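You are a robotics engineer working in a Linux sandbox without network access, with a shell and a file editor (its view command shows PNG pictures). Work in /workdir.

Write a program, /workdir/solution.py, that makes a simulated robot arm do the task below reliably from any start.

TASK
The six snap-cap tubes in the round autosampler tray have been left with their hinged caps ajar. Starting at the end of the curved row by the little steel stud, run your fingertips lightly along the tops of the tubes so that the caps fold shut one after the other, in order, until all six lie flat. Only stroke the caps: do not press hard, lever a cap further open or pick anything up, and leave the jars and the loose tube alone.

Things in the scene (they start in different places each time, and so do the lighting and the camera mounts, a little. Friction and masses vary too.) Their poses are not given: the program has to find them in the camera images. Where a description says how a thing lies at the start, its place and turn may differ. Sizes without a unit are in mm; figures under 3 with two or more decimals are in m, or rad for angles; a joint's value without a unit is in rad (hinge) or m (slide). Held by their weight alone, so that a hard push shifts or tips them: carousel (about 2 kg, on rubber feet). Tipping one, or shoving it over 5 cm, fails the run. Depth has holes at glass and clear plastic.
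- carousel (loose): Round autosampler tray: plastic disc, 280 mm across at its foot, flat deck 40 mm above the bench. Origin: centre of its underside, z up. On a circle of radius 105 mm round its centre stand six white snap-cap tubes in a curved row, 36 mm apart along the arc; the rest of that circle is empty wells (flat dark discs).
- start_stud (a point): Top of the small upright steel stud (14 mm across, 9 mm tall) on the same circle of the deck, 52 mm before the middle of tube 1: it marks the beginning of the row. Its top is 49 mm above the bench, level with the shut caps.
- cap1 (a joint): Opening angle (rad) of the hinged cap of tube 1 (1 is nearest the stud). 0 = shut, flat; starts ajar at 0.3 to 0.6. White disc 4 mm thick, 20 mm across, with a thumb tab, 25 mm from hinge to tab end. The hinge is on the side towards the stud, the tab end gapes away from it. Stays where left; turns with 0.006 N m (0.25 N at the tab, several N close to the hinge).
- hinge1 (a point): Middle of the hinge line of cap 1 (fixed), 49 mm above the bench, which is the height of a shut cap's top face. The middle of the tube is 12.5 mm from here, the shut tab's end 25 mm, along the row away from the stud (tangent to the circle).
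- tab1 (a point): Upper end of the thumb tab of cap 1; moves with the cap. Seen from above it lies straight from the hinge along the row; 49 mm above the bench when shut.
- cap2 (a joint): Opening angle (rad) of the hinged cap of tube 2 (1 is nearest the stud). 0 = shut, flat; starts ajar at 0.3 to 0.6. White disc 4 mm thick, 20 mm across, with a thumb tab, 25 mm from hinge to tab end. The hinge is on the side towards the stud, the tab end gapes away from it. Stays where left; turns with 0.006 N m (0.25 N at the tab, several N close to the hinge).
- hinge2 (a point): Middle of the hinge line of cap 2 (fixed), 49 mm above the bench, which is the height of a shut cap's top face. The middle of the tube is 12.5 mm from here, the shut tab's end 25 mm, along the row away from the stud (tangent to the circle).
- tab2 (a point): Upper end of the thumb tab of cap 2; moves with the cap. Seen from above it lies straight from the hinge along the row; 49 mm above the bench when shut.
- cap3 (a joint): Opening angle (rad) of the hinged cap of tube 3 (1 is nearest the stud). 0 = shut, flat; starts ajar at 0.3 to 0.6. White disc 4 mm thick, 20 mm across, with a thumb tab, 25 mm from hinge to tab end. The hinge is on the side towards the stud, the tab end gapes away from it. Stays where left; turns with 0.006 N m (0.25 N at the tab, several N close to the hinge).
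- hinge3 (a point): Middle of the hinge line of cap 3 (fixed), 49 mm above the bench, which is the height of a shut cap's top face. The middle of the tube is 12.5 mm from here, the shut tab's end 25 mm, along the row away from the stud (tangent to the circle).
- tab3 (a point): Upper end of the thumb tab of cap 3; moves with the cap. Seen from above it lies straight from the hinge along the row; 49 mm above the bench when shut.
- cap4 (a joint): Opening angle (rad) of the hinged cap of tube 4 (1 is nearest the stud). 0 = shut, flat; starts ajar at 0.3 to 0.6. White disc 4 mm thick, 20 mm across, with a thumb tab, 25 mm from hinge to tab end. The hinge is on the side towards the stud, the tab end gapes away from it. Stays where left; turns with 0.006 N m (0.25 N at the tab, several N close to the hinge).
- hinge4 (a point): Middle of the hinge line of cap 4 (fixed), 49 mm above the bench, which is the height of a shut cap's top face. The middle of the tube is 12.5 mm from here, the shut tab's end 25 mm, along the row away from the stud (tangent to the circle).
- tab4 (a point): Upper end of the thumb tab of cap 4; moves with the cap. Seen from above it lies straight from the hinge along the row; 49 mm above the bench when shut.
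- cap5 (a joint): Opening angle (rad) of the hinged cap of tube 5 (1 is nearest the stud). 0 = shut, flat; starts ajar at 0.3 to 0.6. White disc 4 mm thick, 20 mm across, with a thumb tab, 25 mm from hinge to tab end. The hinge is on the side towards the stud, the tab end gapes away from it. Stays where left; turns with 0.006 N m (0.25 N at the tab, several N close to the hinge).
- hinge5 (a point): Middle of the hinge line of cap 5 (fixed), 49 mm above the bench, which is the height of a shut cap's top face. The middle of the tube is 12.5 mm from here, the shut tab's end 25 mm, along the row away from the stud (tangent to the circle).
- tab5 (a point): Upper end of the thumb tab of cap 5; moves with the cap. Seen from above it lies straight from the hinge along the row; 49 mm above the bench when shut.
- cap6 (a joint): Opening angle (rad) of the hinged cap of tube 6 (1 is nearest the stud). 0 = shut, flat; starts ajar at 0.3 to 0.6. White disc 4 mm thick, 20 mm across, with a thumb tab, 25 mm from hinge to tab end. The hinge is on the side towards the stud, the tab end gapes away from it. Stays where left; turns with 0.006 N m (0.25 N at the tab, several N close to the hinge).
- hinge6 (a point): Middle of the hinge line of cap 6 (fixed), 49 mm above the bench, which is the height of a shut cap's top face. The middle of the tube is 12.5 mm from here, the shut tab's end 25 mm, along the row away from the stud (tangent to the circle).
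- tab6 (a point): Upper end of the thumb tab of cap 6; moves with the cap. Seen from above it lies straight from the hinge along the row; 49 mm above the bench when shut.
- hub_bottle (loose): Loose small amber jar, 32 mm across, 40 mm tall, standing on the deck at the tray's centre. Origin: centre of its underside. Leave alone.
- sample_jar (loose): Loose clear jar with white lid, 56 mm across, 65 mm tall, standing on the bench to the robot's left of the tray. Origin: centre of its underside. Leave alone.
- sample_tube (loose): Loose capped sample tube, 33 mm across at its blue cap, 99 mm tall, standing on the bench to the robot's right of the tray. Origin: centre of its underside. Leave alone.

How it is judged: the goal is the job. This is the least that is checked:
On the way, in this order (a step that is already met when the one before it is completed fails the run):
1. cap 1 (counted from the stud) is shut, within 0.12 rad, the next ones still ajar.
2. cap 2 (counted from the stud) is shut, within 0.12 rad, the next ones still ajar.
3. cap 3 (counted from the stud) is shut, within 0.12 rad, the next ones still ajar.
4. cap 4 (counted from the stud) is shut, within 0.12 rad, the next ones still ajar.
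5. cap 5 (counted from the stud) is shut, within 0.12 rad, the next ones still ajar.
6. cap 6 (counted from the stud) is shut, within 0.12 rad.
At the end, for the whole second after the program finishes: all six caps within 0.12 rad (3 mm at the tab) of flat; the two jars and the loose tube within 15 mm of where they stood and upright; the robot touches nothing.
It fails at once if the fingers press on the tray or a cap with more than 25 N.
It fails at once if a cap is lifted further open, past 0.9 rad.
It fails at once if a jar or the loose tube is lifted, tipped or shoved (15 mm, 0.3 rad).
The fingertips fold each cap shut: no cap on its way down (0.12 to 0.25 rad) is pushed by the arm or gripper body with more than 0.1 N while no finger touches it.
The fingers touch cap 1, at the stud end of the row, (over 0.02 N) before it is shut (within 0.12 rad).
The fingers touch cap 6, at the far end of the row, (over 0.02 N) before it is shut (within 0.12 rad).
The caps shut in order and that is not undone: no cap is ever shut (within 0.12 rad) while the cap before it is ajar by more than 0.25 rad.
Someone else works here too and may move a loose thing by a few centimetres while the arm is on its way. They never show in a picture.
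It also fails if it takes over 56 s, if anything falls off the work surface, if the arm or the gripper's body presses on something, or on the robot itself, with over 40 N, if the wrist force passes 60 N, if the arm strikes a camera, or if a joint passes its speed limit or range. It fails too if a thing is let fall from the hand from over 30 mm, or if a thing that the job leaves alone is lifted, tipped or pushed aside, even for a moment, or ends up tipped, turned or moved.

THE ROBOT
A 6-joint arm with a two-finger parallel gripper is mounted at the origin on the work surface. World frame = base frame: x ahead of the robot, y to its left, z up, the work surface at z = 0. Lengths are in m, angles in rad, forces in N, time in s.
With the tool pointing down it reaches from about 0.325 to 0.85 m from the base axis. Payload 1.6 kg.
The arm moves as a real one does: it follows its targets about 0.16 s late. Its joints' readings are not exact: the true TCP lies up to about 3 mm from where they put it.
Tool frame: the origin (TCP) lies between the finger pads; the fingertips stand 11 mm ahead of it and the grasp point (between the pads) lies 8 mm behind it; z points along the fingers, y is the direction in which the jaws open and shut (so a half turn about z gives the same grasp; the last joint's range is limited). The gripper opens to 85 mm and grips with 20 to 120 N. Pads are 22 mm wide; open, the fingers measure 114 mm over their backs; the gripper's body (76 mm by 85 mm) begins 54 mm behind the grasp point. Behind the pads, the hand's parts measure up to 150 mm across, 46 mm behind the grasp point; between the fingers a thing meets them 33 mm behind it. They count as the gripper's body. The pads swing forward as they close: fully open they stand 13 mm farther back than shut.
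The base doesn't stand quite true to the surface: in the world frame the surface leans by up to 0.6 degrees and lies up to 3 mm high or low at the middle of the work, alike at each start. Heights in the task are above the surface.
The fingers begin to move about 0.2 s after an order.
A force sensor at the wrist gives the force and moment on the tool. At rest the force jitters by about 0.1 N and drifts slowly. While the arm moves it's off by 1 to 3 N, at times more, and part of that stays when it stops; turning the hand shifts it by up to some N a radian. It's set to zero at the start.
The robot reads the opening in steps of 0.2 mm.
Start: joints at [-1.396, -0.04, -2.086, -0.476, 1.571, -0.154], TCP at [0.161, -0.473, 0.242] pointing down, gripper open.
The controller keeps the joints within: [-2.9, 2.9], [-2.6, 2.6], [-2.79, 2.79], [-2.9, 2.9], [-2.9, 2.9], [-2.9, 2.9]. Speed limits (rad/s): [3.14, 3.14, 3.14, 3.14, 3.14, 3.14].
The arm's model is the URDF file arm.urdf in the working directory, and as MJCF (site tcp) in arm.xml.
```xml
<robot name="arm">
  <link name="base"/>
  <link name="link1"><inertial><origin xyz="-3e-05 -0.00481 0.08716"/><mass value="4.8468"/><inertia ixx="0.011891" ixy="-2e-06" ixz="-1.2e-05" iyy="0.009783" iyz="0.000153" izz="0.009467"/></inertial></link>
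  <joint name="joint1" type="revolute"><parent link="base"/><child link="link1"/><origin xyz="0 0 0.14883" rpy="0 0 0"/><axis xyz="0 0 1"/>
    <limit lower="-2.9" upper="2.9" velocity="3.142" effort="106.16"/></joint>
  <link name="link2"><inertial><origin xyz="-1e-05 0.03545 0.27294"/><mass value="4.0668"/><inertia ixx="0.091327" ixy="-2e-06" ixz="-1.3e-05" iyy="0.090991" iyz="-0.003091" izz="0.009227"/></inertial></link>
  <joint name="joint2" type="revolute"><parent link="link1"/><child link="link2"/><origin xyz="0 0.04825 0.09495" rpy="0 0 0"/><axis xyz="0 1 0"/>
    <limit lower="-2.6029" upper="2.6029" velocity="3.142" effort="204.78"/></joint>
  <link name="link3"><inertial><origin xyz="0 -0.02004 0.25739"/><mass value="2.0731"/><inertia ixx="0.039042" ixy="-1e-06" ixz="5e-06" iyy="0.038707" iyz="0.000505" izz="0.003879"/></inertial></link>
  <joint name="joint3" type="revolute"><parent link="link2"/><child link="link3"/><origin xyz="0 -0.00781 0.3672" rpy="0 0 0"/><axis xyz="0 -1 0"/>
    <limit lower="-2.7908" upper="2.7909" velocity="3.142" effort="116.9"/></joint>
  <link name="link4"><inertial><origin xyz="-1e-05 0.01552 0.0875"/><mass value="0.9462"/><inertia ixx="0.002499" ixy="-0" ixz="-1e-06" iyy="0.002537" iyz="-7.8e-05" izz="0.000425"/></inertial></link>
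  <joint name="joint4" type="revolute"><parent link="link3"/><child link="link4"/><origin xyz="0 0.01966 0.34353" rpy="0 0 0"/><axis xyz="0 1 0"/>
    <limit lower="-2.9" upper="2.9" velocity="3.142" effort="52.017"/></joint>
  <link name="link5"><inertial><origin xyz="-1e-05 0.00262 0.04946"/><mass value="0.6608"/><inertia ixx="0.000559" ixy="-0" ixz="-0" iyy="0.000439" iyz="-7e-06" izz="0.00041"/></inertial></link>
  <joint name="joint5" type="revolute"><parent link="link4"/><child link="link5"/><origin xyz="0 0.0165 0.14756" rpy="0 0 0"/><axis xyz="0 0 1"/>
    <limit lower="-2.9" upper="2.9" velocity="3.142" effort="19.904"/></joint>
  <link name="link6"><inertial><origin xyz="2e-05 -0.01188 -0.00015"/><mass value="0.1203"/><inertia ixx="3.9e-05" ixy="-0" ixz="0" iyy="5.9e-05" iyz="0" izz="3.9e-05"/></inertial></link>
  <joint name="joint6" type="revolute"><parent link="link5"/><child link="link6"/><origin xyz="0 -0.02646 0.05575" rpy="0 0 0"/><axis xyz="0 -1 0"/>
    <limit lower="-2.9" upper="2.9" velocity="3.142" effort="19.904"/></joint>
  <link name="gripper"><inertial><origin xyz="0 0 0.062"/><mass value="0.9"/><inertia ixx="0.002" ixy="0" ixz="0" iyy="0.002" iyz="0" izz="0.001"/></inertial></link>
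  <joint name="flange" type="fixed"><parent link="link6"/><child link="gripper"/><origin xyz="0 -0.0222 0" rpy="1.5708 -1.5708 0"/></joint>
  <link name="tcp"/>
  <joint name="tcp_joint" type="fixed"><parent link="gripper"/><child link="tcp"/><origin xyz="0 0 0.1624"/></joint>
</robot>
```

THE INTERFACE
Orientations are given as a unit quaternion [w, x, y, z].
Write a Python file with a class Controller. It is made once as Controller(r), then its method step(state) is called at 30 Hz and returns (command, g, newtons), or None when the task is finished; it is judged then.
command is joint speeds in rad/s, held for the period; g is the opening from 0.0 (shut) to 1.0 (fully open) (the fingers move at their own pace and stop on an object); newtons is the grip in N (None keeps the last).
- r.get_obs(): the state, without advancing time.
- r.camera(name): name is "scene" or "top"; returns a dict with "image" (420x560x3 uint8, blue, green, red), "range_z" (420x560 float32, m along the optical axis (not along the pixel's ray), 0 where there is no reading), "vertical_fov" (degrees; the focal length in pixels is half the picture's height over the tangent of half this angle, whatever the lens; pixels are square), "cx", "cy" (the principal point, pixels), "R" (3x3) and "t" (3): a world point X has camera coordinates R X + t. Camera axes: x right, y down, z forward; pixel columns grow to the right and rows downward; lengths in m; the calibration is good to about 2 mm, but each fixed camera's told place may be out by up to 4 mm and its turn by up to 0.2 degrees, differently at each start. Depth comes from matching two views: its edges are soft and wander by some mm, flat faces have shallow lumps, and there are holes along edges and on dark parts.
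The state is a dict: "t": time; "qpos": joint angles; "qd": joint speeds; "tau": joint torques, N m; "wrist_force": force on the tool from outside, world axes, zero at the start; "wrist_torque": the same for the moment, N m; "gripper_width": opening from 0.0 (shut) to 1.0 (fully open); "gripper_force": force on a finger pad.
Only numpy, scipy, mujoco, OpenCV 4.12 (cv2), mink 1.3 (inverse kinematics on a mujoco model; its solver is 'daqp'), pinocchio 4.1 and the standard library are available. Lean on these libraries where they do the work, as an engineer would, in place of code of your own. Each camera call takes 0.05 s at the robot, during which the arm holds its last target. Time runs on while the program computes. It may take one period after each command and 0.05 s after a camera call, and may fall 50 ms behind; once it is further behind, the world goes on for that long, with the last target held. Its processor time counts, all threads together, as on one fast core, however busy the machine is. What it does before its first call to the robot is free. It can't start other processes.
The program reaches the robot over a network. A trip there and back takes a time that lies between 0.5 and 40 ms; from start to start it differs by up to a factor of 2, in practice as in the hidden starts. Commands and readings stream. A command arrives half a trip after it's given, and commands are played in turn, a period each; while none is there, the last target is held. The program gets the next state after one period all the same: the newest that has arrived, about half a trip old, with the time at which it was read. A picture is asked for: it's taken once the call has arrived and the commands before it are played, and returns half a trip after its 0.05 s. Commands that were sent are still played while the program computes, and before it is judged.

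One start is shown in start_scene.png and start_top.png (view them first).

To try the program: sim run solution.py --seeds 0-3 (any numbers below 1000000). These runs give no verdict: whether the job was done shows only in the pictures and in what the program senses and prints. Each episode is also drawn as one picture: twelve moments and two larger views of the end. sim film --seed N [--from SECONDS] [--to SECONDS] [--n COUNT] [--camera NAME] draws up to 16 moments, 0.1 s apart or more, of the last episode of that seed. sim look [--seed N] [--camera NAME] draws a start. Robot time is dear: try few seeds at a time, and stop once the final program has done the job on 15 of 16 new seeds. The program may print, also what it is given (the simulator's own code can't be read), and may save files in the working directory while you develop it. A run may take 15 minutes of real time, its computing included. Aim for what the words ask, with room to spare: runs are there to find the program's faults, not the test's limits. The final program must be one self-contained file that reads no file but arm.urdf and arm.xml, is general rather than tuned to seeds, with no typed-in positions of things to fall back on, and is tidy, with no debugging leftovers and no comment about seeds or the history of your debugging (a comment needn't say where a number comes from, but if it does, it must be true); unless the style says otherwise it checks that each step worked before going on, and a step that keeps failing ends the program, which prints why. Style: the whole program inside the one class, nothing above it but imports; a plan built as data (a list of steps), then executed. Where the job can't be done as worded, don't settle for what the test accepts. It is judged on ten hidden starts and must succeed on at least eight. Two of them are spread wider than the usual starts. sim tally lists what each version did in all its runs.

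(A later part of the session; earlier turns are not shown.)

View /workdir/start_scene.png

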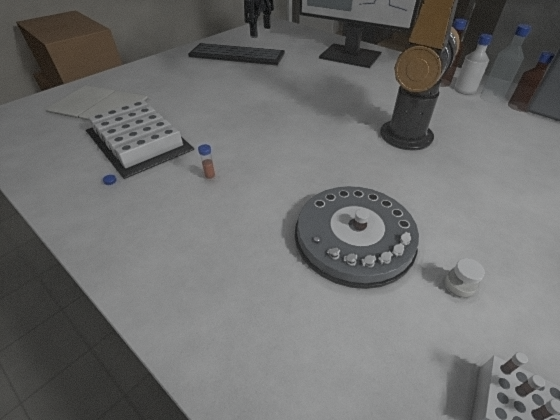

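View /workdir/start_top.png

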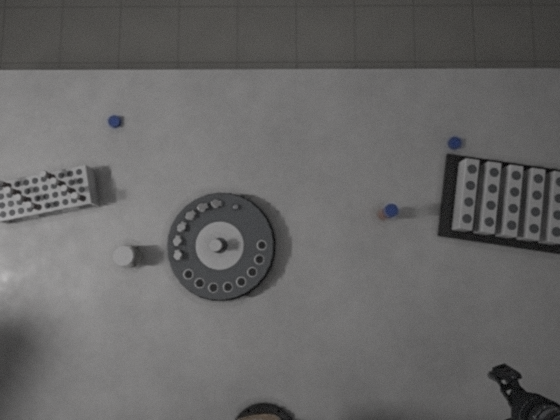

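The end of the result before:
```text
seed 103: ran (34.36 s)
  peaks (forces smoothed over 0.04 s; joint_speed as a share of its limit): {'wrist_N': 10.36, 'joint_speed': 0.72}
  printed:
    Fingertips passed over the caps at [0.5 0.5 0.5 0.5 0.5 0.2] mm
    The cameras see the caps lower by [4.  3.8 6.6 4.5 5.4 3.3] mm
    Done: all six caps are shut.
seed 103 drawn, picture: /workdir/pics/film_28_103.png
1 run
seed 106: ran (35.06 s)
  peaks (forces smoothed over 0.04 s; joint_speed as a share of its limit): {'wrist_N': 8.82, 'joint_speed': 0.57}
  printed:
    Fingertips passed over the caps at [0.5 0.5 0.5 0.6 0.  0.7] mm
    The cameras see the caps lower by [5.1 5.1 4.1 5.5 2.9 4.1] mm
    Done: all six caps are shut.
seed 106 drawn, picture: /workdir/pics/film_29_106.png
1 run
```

```bash
cd /workdir; sim run solution.py --seeds 200-207 | grep -v drawn
```

```text
seed 200: ran (37.09 s)
  peaks (forces smoothed over 0.04 s; joint_speed as a share of its limit): {'wrist_N': 7.6, 'joint_speed': 0.73}
  printed:
    Fingertips passed over the caps at [0.5 0.5 0.5 0.5 0.5 0.5] mm
    The cameras see the caps lower by [3.8 4.5 4.3 5.  4.  3.8] mm
    Done: all six caps are shut.
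seed 201: ran (34.7 s)
  peaks (forces smoothed over 0.04 s; joint_speed as a share of its limit): {'wrist_N': 7.29, 'joint_speed': 0.57}
  printed:
    Fingertips passed over the caps at [0.5 0.4 0.5 0.6 0.5 0.5] mm
    The cameras see the caps lower by [3.  3.8 4.1 4.1 5.5 3.5] mm
    Done: all six caps are shut.
seed 202: ran (35.76 s)
  peaks (forces smoothed over 0.04 s; joint_speed as a share of its limit): {'wrist_N': 8.33, 'joint_speed': 0.6}
  printed:
    Fingertips passed over the caps at [0.  0.6 0.5 0.5 0.5 0.5] mm
    The cameras see the caps lower by [4.  4.7 5.  4.1 3.5 5.4] mm
    Done: all six caps are shut.
seed 203: ran (36.99 s)
  peaks (forces smoothed over 0.04 s; joint_speed as a share of its limit): {'wrist_N': 8.89, 'joint_speed': 0.73}
  printed:
    Fingertips passed over the caps at [0.6 0.6 0.6 0.6 0.5 0.5] mm
    The cameras see the caps lower by [5.8 3.3 5.4 5.4 5.4 4.7] mm
    Done: all six caps are shut.
seed 204: ran (36.96 s)
  peaks (forces smoothed over 0.04 s; joint_speed as a share of its limit): {'wrist_N': 8.34, 'joint_speed': 0.7}
  printed:
    Fingertips passed over the caps at [0.6 0.6 0.6 0.5 0.5 0.5] mm
    The cameras see the caps lower by [6.9 4.  5.7 3.5 4.4 4.7] mm
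    Done: all six caps are shut.
seed 205: ran (37.4 s)
  peaks (forces smoothed over 0.04 s; joint_speed as a share of its limit): {'wrist_N': 8.99, 'joint_speed': 0.71}
  printed:
    Fingertips passed over the caps at [0.6 0.6 0.6 0.6 0.5 0.5] mm
    The cameras see the caps lower by [5.9 4.9 3.8 5.8 5.8 4.2] mm
    Done: all six caps are shut.
seed 206: ran (34.9 s)
  peaks (forces smoothed over 0.04 s; joint_speed as a share of its limit): {'wrist_N': 9.44, 'joint_speed': 0.63}
  printed:
    Fingertips passed over the caps at [0.5 0.5 0.5 0.5 0.5 0.5] mm
    The cameras see the caps lower by [5.5 4.9 4.8 4.  4.4 5.2] mm
    Done: all six caps are shut.
seed 207: ran (34.96 s)
  peaks (forces smoothed over 0.04 s; joint_speed as a share of its limit): {'wrist_N': 8.71, 'joint_speed': 0.55}
  printed:
    Fingertips passed over the caps at [ 0.5  0.5  0.6 -0.   0.7  0.6] mm
    The cameras see the caps lower by [3.6 4.6 3.8 4.7 4.3 3.6] mm
    Done: all six caps are shut.
8 run
```

```bash
cd /workdir; sim run solution.py --seeds 208-215; cat solution.py | sed -n 1,260p
```

```text
seed 208: ran (35.23 s)
  peaks (forces smoothed over 0.04 s; joint_speed as a share of its limit): {'wrist_N': 9.12, 'joint_speed': 0.55}
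  printed:
    Fingertips passed over the caps at [ 0.5  0.5 -0.   0.6  0.6  0.5] mm
    The cameras see the caps lower by [4.8 4.5 4.8 4.4 3.4 6. ] mm
    Done: all six caps are shut.
seed 209: ran (34.97 s)
  peaks (forces smoothed over 0.04 s; joint_speed as a share of its limit): {'wrist_N': 7.12, 'joint_speed': 0.77}
  printed:
    Fingertips passed over the caps at [0.6 0.4 0.  0.5 0.5 0.5] mm
    The cameras see the caps lower by [6.8 4.  4.9 5.4 3.9 5.2] mm
    Done: all six caps are shut.
seed 210: ran (34.96 s)
  peaks (forces smoothed over 0.04 s; joint_speed as a share of its limit): {'wrist_N': 7.33, 'joint_speed': 0.55}
  printed:
    Fingertips passed over the caps at [0.5 0.5 0.  0.6 0.5 0.5] mm
    The cameras see the caps lower by [5.  3.2 6.3 2.9 5.9 4.8] mm
    Done: all six caps are shut.
seed 211: ran (36.23 s)
  peaks (forces smoothed over 0.04 s; joint_speed as a share of its limit): {'wrist_N': 6.91, 'joint_speed': 0.62}
  printed:
    Fingertips passed over the caps at [0.6 0.5 0.5 0.5 0.6 0.6] mm
    The cameras see the caps lower by [5.5 5.7 6.5 6.6 4.2 5.4] mm
    Done: all six caps are shut.
seed 212: ran (37.23 s)
  peaks (forces smoothed over 0.04 s; joint_speed as a share of its limit): {'wrist_N': 7.91, 'joint_speed': 0.66}
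  printed:
    Fingertips passed over the caps at [0.5 0.5 0.5 0.5 0.5 0.5] mm
    The cameras see the caps lower by [4.9 5.3 5.1 7.  5.5 4.8] mm
    Done: all six caps are shut.
seed 213: ran (34.73 s)
  peaks (forces smoothed over 0.04 s; joint_speed as a share of its limit): {'wrist_N': 7.98, 'joint_speed': 0.62}
  printed:
    Fingertips passed over the caps at [0.5 0.5 0.5 0.5 0.5 0.4] mm
    The cameras see the caps lower by [4.6 4.4 4.6 5.1 3.6 6. ] mm
    Done: all six caps are shut.
seed 214: ran (33.86 s)
  peaks (forces smoothed over 0.04 s; joint_speed as a share of its limit): {'wrist_N': 6.47, 'joint_speed': 0.76}
  printed:
    Fingertips passed over the caps at [0.5 0.5 0.5 0.4 0.8 0.5] mm
    The cameras see the caps lower by [3.8 5.6 6.2 5.3 4.5 6.3] mm
    Done: all six caps are shut.
seed 215: ran (34.43 s)
  peaks (forces smoothed over 0.04 s; joint_speed as a share of its limit): {'wrist_N': 10.45, 'joint_speed': 0.73}
  printed:
    Fingertips passed over the caps at [0.5 0.5 0.5 0.5 0.5 0.2] mm
    The cameras see the caps lower by [6.  4.4 5.5 5.4 7.9 4.7] mm
    Done: all six caps are shut.
seed 208 drawn, picture: /workdir/pics/film_45_208.png
seed 209 drawn, picture: /workdir/pics/film_45_209.png
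seed 210 drawn, picture: /workdir/pics/film_45_210.png
seed 211 drawn, picture: /workdir/pics/film_45_211.png
seed 212 drawn, picture: /workdir/pics/film_45_212.png
seed 213 drawn, picture: /workdir/pics/film_45_213.png
seed 214 drawn, picture: /workdir/pics/film_45_214.png
seed 215 drawn, picture: /workdir/pics/film_45_215.png
8 run
from collections import deque

import cv2
import mink
import mujoco
import numpy as np


class Controller:
    """Strokes the six caps of the autosampler tray shut with the closed fingertips.

    The cameras give the tray's place and turn, three light touches give the level of the row,
    and one continuous stroke from the stud folds the caps. A place on the tray is written
    (arc, radius, height): metres along the row from the stud, from the tray's centre, and of
    the fingertips above the top of a shut cap.
    """

    class StepFailed(Exception):
        """A step's check did not hold."""

    # The tray.
    DECK = 0.040
    CAP_TOP = 0.049
    DECK_RADIUS = 0.130
    DISC_RADIUS = 0.060                     # pale disc in the middle of the deck
    ROW_RADIUS = 0.105
    PITCH = 0.036
    TUBES = 0.052 + PITCH * np.arange(6)    # arcs from the stud
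    WELLS = 0.286 + PITCH * np.arange(8)
    ROW_END = TUBES[-1] + 0.020

    # Seeing.
    CAMERAS = ("scene", "top")
    HALF_VIEW = 130                         # half width of a plan view, in pixels of 1 mm

    # Moving.
    DT = 1 / 30
    LAG = 6                                 # periods from a command to its reading
    FINGERTIP = 0.011                       # ahead of the TCP
    GRIP = 20.0
    WRIST_TURN = 2.55                       # most the hand turns from the arm's bearing
    TRAVEL_HEIGHT = 0.120
    HOVER_HEIGHT = 0.030
    TOUCH_SPEED = 0.003
    TOUCH_FORCE = 1.2
    KNOCK_FORCE = 9.0
    STROKE_SPEED = 0.026
    HINGE_HEIGHT = 0.0030
    TAB_HEIGHT = 0.0005
    DIPS = TUBES + 0.003                    # the stroke is lowest about these arcs ...
    DIP_REACH = 0.004                       # ... for this far to either side
    FLAT_HEIGHT = 0.0011                    # a pass at least this low leaves a cap flat

    ATTEMPTS = 4
    LAST_RESTART = 34.5                     # s; a later attempt would not end in time

    def __init__(self, r):
        model = mujoco.MjModel.from_xml_path("arm.xml")
        self.target = mink.Configuration(model)
        self.scratch = mink.Configuration(model)
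        self.task = mink.FrameTask("tcp", "site", position_cost=1.0, orientation_cost=1.0)
        self.limits = [mink.ConfigurationLimit(model, min_distance_from_limits=0.02)]

        side = np.arange(-self.HALF_VIEW, self.HALF_VIEW + 1) * 1e-3
        self.grid = np.stack(np.meshgrid(side, side), -1)
        self.drawings = {sense: self.draw_tray(sense) for sense in (1, -1)}

        self.robot = r
        self.state = r.get_obs()
        self.target.update(self.state["qpos"])
        self.home = self.target.q
        self.calm_force = np.zeros(3)       # running mean of the wrist force
        self.views = {}                     # per camera: the tray's pose, and the picture of it
        self.tray = None                    # the mean of those poses
        self.half_turn = 0.0                # which way round the hand is held
        self.place = None                   # the fingertips' target; None away from the tray
        self.touches = {}                   # points on the level of the shut caps
        self.level = np.array([0.0, 0.0, self.CAP_TOP])     # that plane: z = level @ (x, y, 1)
        self.ajar_heights = None
        self.stroked = False
        self.program = self.execute(self.make_plan())

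    def step(self, state):
        self.state = state
        self.calm_force += 0.15 * (state["wrist_force"] - self.calm_force)
        speeds = next(self.program, None)
        return None if speeds is None else (speeds, 0.0, self.GRIP)

    # ------------------------------------------------------------------ the plan

    def make_plan(self):
        """The steps as (name, action, arguments). A touch takes the first of its spots in reach."""
        row, inside, deck = self.ROW_RADIUS, 0.068, self.DECK - self.CAP_TOP
        return [
            ("find the tray", self.find_tray, {}),
            ("go to the tray", self.approach, {}),
            ("touch the deck at the row's far end", self.touch,
             {"spots": [(0.275, row, deck), (0.230, inside, deck)], "doubt": 0.008}),
            ("touch the deck again", self.touch,
             {"spots": [(-0.050, row, deck), (0.120, inside, deck)], "doubt": 0.004}),
            ("touch the stud", self.touch, {"spots": [(0.0, row, 0.0)], "doubt": 0.003}),
            ("stroke the caps", self.stroke, {}),
            ("withdraw", self.withdraw, {}),
            ("inspect the caps", self.inspect, {}),
        ]

    def execute(self, plan):
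        """Runs the plan; after a failed step the arm withdraws and the plan starts over."""
        for _ in range(self.ATTEMPTS):
            for name, action, arguments in plan:
                try:
                    yield from action(**arguments)
                except self.StepFailed as reason:
                    failure = f"'{name}' failed: {reason}"
                    print(f"{self.state['t']:.1f} s: {failure}")
                    break
            else:
                print("Done: all six caps are shut.")
                return
            yield from self.withdraw()
            if self.state["t"] > self.LAST_RESTART:
                break
        print(f"Giving up: {failure}")

    def require(self, condition, reason):
        if not condition:
            raise self.StepFailed(reason)

    # ------------------------------------------------------------------ the steps

    def find_tray(self):
        yield from self.rest(0.1)
        self.views = {}
        for name in self.CAMERAS:
            cam = self.picture(name)
            if view := self.align_tray(cam, self.search_tray(cam)):
                self.views[name] = dict(view, picture=cam)
        views = list(self.views.values())
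        self.require(views, "neither camera shows the tray")
        tray = dict(views[0], centre=np.mean([view["centre"] for view in views], axis=0))
        self.require(all(view["sense"] == tray["sense"] and self.gap(view, tray) < 0.013 for view in views),
                     "the cameras disagree about the tray")
        if self.tray is not None and self.gap(tray, self.tray) > 0.003:
            self.touches.clear()
        self.tray = tray
        xy, angle = self.locate(self.ROW_END / 2, self.ROW_RADIUS)
        self.half_turn = np.pi * np.round((np.arctan2(xy[1], xy[0]) - angle) / np.pi)
        if not self.stroked:
            self.ajar_heights = self.cap_heights()

    def approach(self):
        """Goes high above the row's far end, or above the stud if the level is already known."""
        self.require(all(self.in_reach((a, self.ROW_RADIUS, 0.0)) for a in (0.0, *self.DIPS)),
                     "the row is out of reach")
        place = np.array([0.0 if len(self.touches) == 3 else self.ROW_END, self.ROW_RADIUS, self.TRAVEL_HEIGHT])
        yield from self.swing(self.solve_afresh(place))
        self.place = place

    def touch(self, spots, doubt):
        """Feels for the surface at a spot, starting `doubt` above where it is expected."""
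        if spots[0] in self.touches:
            return
        spot = next(filter(self.in_reach, spots), None)
        self.require(spot, "the spot is out of reach")
        arc, radius, height = spot
        yield from self.hover(arc, radius)
        yield from self.glide((arc, radius, height + doubt))
        unloaded = yield from self.rest(0.4)
        felt = 0
        while felt < 2:
            self.require(self.place[2] > height - doubt - 0.003, "felt nothing where the surface should be")
            yield self.aim(self.place - (0.0, 0.0, self.TOUCH_SPEED * self.DT))
            felt = felt + 1 if self.state["wrist_force"][2] - unloaded[2] > self.TOUCH_FORCE else 0
        point = self.fingertips() - (0.0, 0.0, height)
        yield self.aim(self.place + (0.0, 0.0, 0.001))
        yield from self.glide(self.place + (0.0, 0.0, 0.003), guarded=False)
        self.touches[spots[0]] = point
        self.fit_level()

    def fit_level(self):
        """The plane through the three touches, which must be near level; until then, the last touch's height."""
        points = np.array(list(self.touches.values()))
        if len(points) < 3:
            level = np.array([0.0, 0.0, points[-1, 2]])
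        else:
            level = np.linalg.lstsq(np.c_[points[:, :2], np.ones(3)], points[:, 2], rcond=None)[0]
        if np.hypot(*level[:2]) > 0.02:
            self.touches.clear()
            raise self.StepFailed("the touches do not fit a level deck with a 9 mm stud")
        self.place[2] += (self.level - level) @ (*self.locate(*self.place[:2])[0], 1.0)
        self.level = level

    def stroke(self):
        """One pass from the stud to the row's end, the height trimmed to what the joints read.

        A joint can stick as it reverses, so the pass leaves no cap until it has been low over it.
        """
        start = (0.0, self.ROW_RADIUS, self.HINGE_HEIGHT)
        if self.place[2] > self.HOVER_HEIGHT:
            yield from self.hover(*start[:2])
        yield from self.glide(start)
        yield from self.settle()
        self.stroked = True
        dips = self.locate(self.DIPS, self.ROW_RADIUS)[0]
        lowest = np.full(len(dips), np.inf)
        wanted = deque([self.HINGE_HEIGHT], maxlen=self.LAG + 1)
        arc = speed = trim = waited = 0.0
        while arc < self.ROW_END:
            owing = (lowest > self.FLAT_HEIGHT) & (arc > self.DIPS + self.DIP_REACH)
            speed = 0.0 if owing.any() else min(self.STROKE_SPEED, speed + 0.1 * self.DT)
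            waited = waited + self.DT if owing.any() else 0.0
            self.require(waited < 2.5, f"could not get down on to cap {owing.argmax() + 1}")
            arc += speed * self.DT
            wanted.append(self.stroke_height(arc))
            yield self.aim((arc, self.ROW_RADIUS, wanted[-1] + trim))
            self.require_no_knock()
            tip = self.fingertips()
            height = tip[2] - self.level @ (*tip[:2], 1.0)
            trim = np.clip(trim + 0.03 * (wanted[0] - height), -0.002, 0.002)
            over = np.linalg.norm(dips - tip[:2], axis=1) < 2 * self.DIP_REACH
            lowest[over] = np.minimum(lowest[over], height)
        print("Fingertips passed over the caps at", np.round(lowest * 1e3, 1), "mm")

    def stroke_height(self, arc):
        """High over the hinges, where a cap is stiff to turn, and low over the caps' outer halves."""
        away = abs(arc - self.DIPS).min()
        rise = np.interp(away, (self.DIP_REACH, self.PITCH / 2), (0.0, np.pi / 2))
        return self.TAB_HEIGHT + (self.HINGE_HEIGHT - self.TAB_HEIGHT) * np.sin(rise) ** 2

    def withdraw(self):
        """Straight up from the tray and back to the start, out of the cameras' way."""
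        if self.place is not None:
            yield from self.glide((*self.place[:2], self.TRAVEL_HEIGHT), guarded=False)
            self.place = None
            yield from self.swing(self.home)

    def inspect(self):
        yield from self.rest(0.3)
        self.require_tray_in_place()
        drops = self.ajar_heights - self.cap_heights()
        print("The cameras see the caps lower by", np.round(drops * 1e3, 1), "mm")
        self.require(drops.min() > 0.0007, f"cap {drops.argmin() + 1} looks no lower than at the start")

    def hover(self, arc, radius):
        """Moves above a spot, clear of the open caps, and makes sure the tray is still there."""
        if self.place[2] < self.HOVER_HEIGHT:
            yield from self.glide((*self.place[:2], self.HOVER_HEIGHT))
        yield from self.glide((arc, radius, self.HOVER_HEIGHT))
        yield from self.settle()

    def settle(self):
        """Stops, checks the tray, and takes up the offset between the arm's target and its readings."""
        yield from self.rest(0.2)
        self.require_tray_in_place()
        yield from self.rest(0.1)
        self.target.update(self.state["qpos"])

    def require_tray_in_place(self):
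        self.require(any(self.likeness(self.picture(name), view) > 0.65 for name, view in self.views.items()),
                     "the tray is no longer where it was seen")
```

```bash
cd /workdir; cat > inj_tail.py <<'E'

_D=Controller
class Controller(_D):
    n=0
    def in_reach(s,p): return p[0] not in(.275,-.05) and super().in_reach(p)
    def find_tray(s):
        yield from super().find_tray()
        s.n+=1
        if s.n==1:
            d=np.array([.02,-.025,0])
            for v in [s.tray,*s.views.values()]: v['centre']=v['centre']+d[:2]
            for v in s.views.values(): p=v['picture']; v['picture']=dict(p,t=p['t']-p['R']@d)
E
cat solution.py inj_tail.py > inj.py; sim run inj.py --seeds 7; python3 - <<'E'
import cv2,glob,numpy as np
T=[]
for s in range(200,216):
    im=cv2.imread(sorted(glob.glob(f'pics/film_*_{s}.png'))[-1]); a=im[:225,:300]; b=im[450:675,900:1200]
    T.append(np.hstack([b,np.clip(cv2.absdiff(cv2.blur(a,(2,2)),cv2.blur(b,(2,2))).astype(int)*5,0,255).astype('u1')])[30:])
T+= [T[0]*0]*2
cv2.imwrite('a.png',np.vstack([np.hstack(T[i:i+3]) for i in range(0,18,3)]))
E
sim tally
```

View /workdir/a.png

View /workdir/pics/film_45_215.png

```text
seed 7: ran (43.47 s)
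  peaks (forces smoothed over 0.04 s; joint_speed as a share of its limit): {'wrist_N': 8.46, 'joint_speed': 0.59}
  printed:
    4.4 s: 'touch the deck at the row's far end' failed: the tray is no longer where it was seen
    Fingertips passed over the caps at [0.1 0.6 0.5 0.5 0.5 0.5] mm
    The cameras see the caps lower by [6.5 6.1 5.2 6.5 3.8 3.2] mm
    Done: all six caps are shut.
seed 7 drawn, picture: /workdir/pics/film_46_7.png
1 run
version 1, grab.py: 8 runs, on seeds 0-7; peak wrist force 0 N, highest fall 0 mm, largest shift of a thing to be left alone 0 mm
version 2, exp.py: 2 runs, on seeds 0-1; peak wrist force 7 N, highest fall 0 mm, largest shift of a thing to be left alone 0 mm
version 3, dev.py: 4 runs, on seeds 2-5; peak wrist force 8 N, highest fall 0 mm, largest shift of a thing to be left alone 0 mm
version 4, inj.py: 2 runs, on seeds 0,6; peak wrist force 9 N, highest fall 0 mm, largest shift of a thing to be left alone 0 mm
version 5, solution.py: 8 runs, on seeds 100-107; peak wrist force 10 N, highest fall 0 mm, largest shift of a thing to be left alone 0 mm
version 6, dev.py: 2 runs, on seeds 103,106; peak wrist force 10 N, highest fall 0 mm, largest shift of a thing to be left alone 0 mm
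version 7, inj.py: 1 runs, on seeds 106; peak wrist force 2 N, highest fall 0 mm, largest shift of a thing to be left alone 0 mm
version 8, solution.py as it stands: 18 runs, on seeds 103,106,200-215; peak wrist force 10 N, highest fall 0 mm, largest shift of a thing to be left alone 0 mm
version 9, inj.py: 1 runs, on seeds 7; peak wrist force 8 N, highest fall 0 mm, largest shift of a thing to be left alone 0 mm
```

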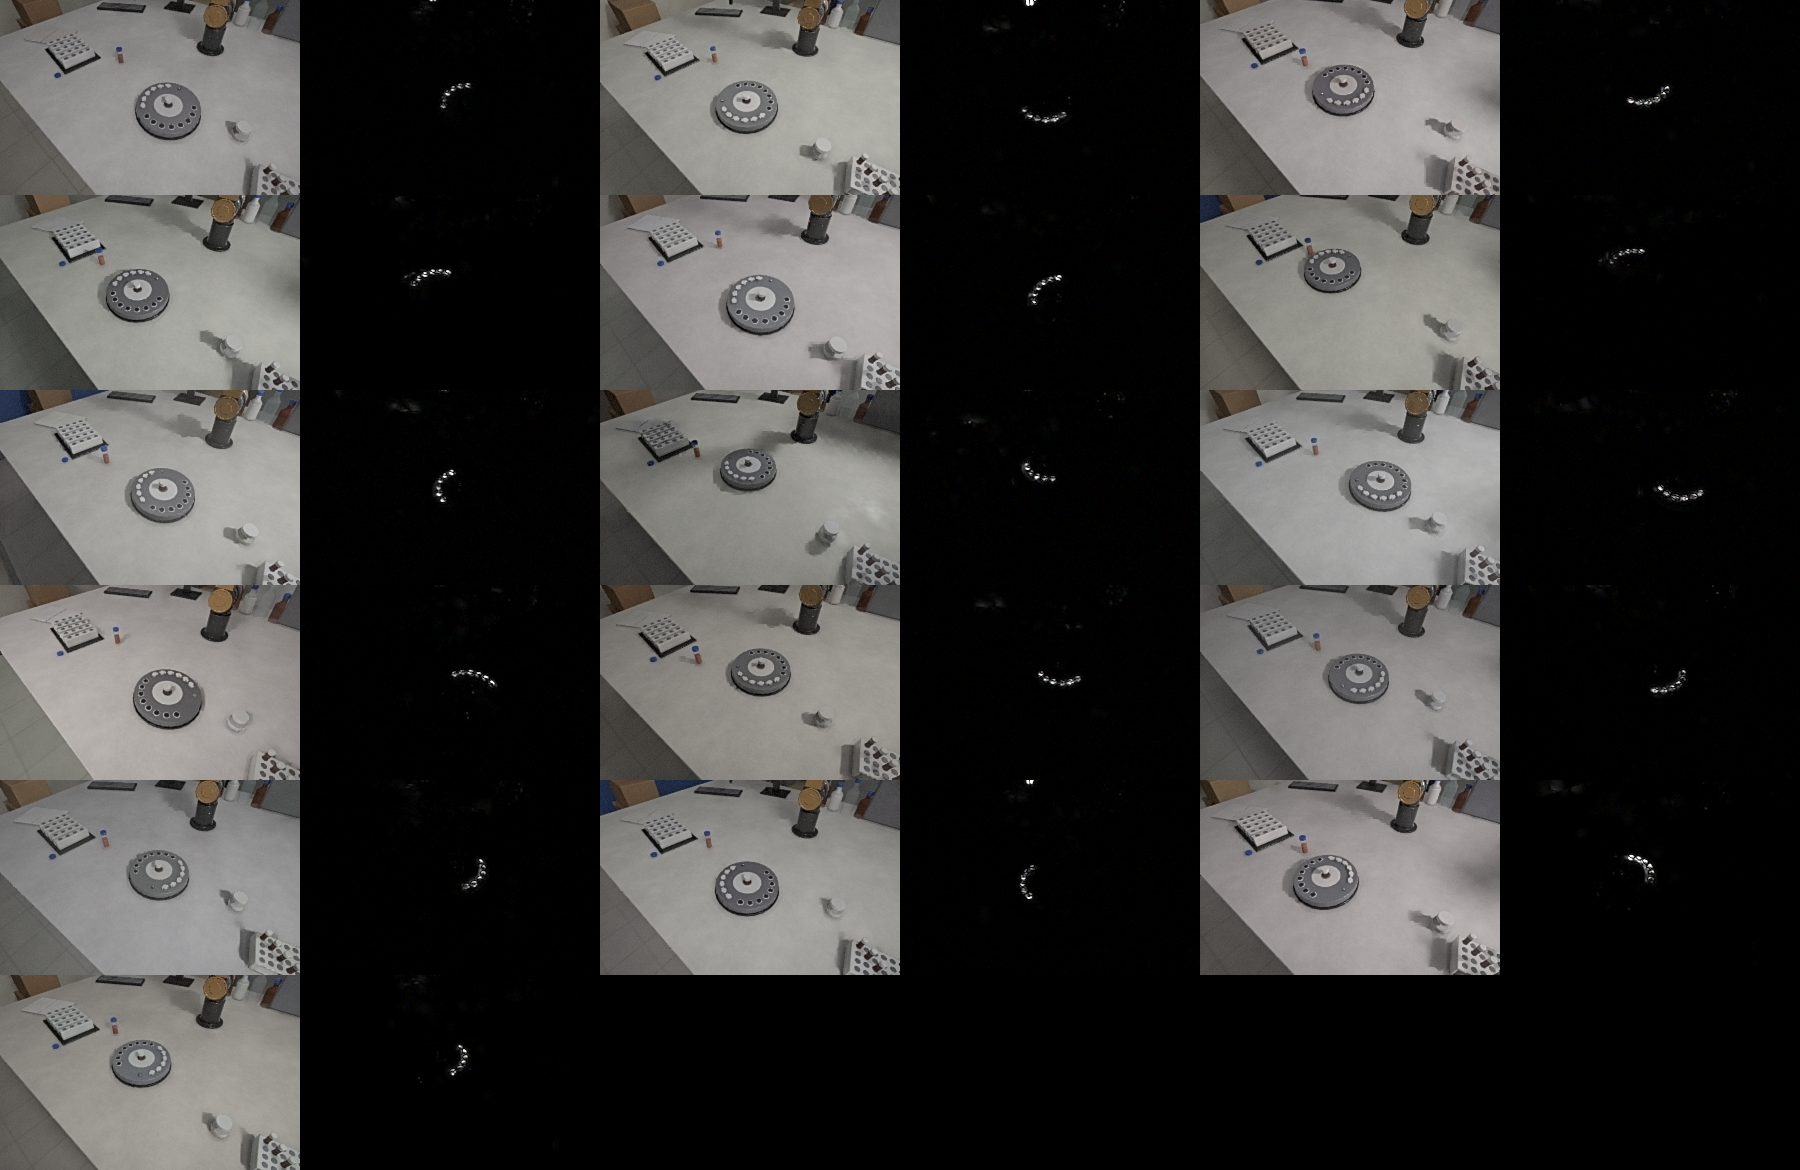

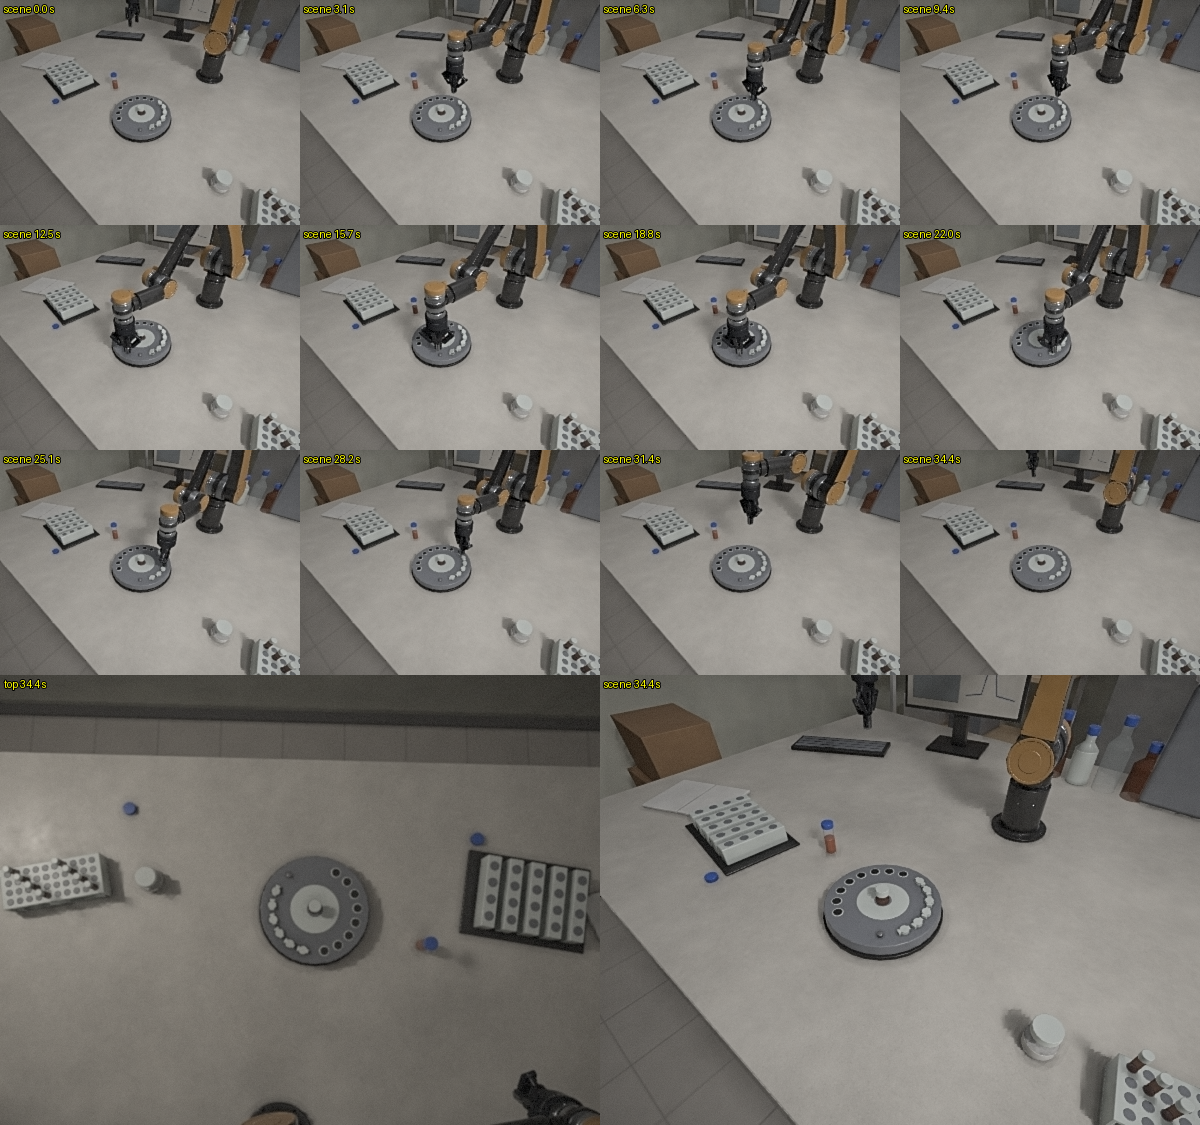

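```bash
cd /workdir; rm -rf data __pycache__ a.png b.png grab.py v.py v2.py per.py t.py base.py exp*.py pl.py ba.py o.py dev*.py inj*.py short_tail.py cmp.py; ls; python3 -B -c "import solution"; grep -n -i "seed\|debug\|pickle" solution.py; wc -l solution.py
```

```text
arm.urdf
arm.xml
pics
solution.py
start_scene.png
start_top.png
465 solution.py
```

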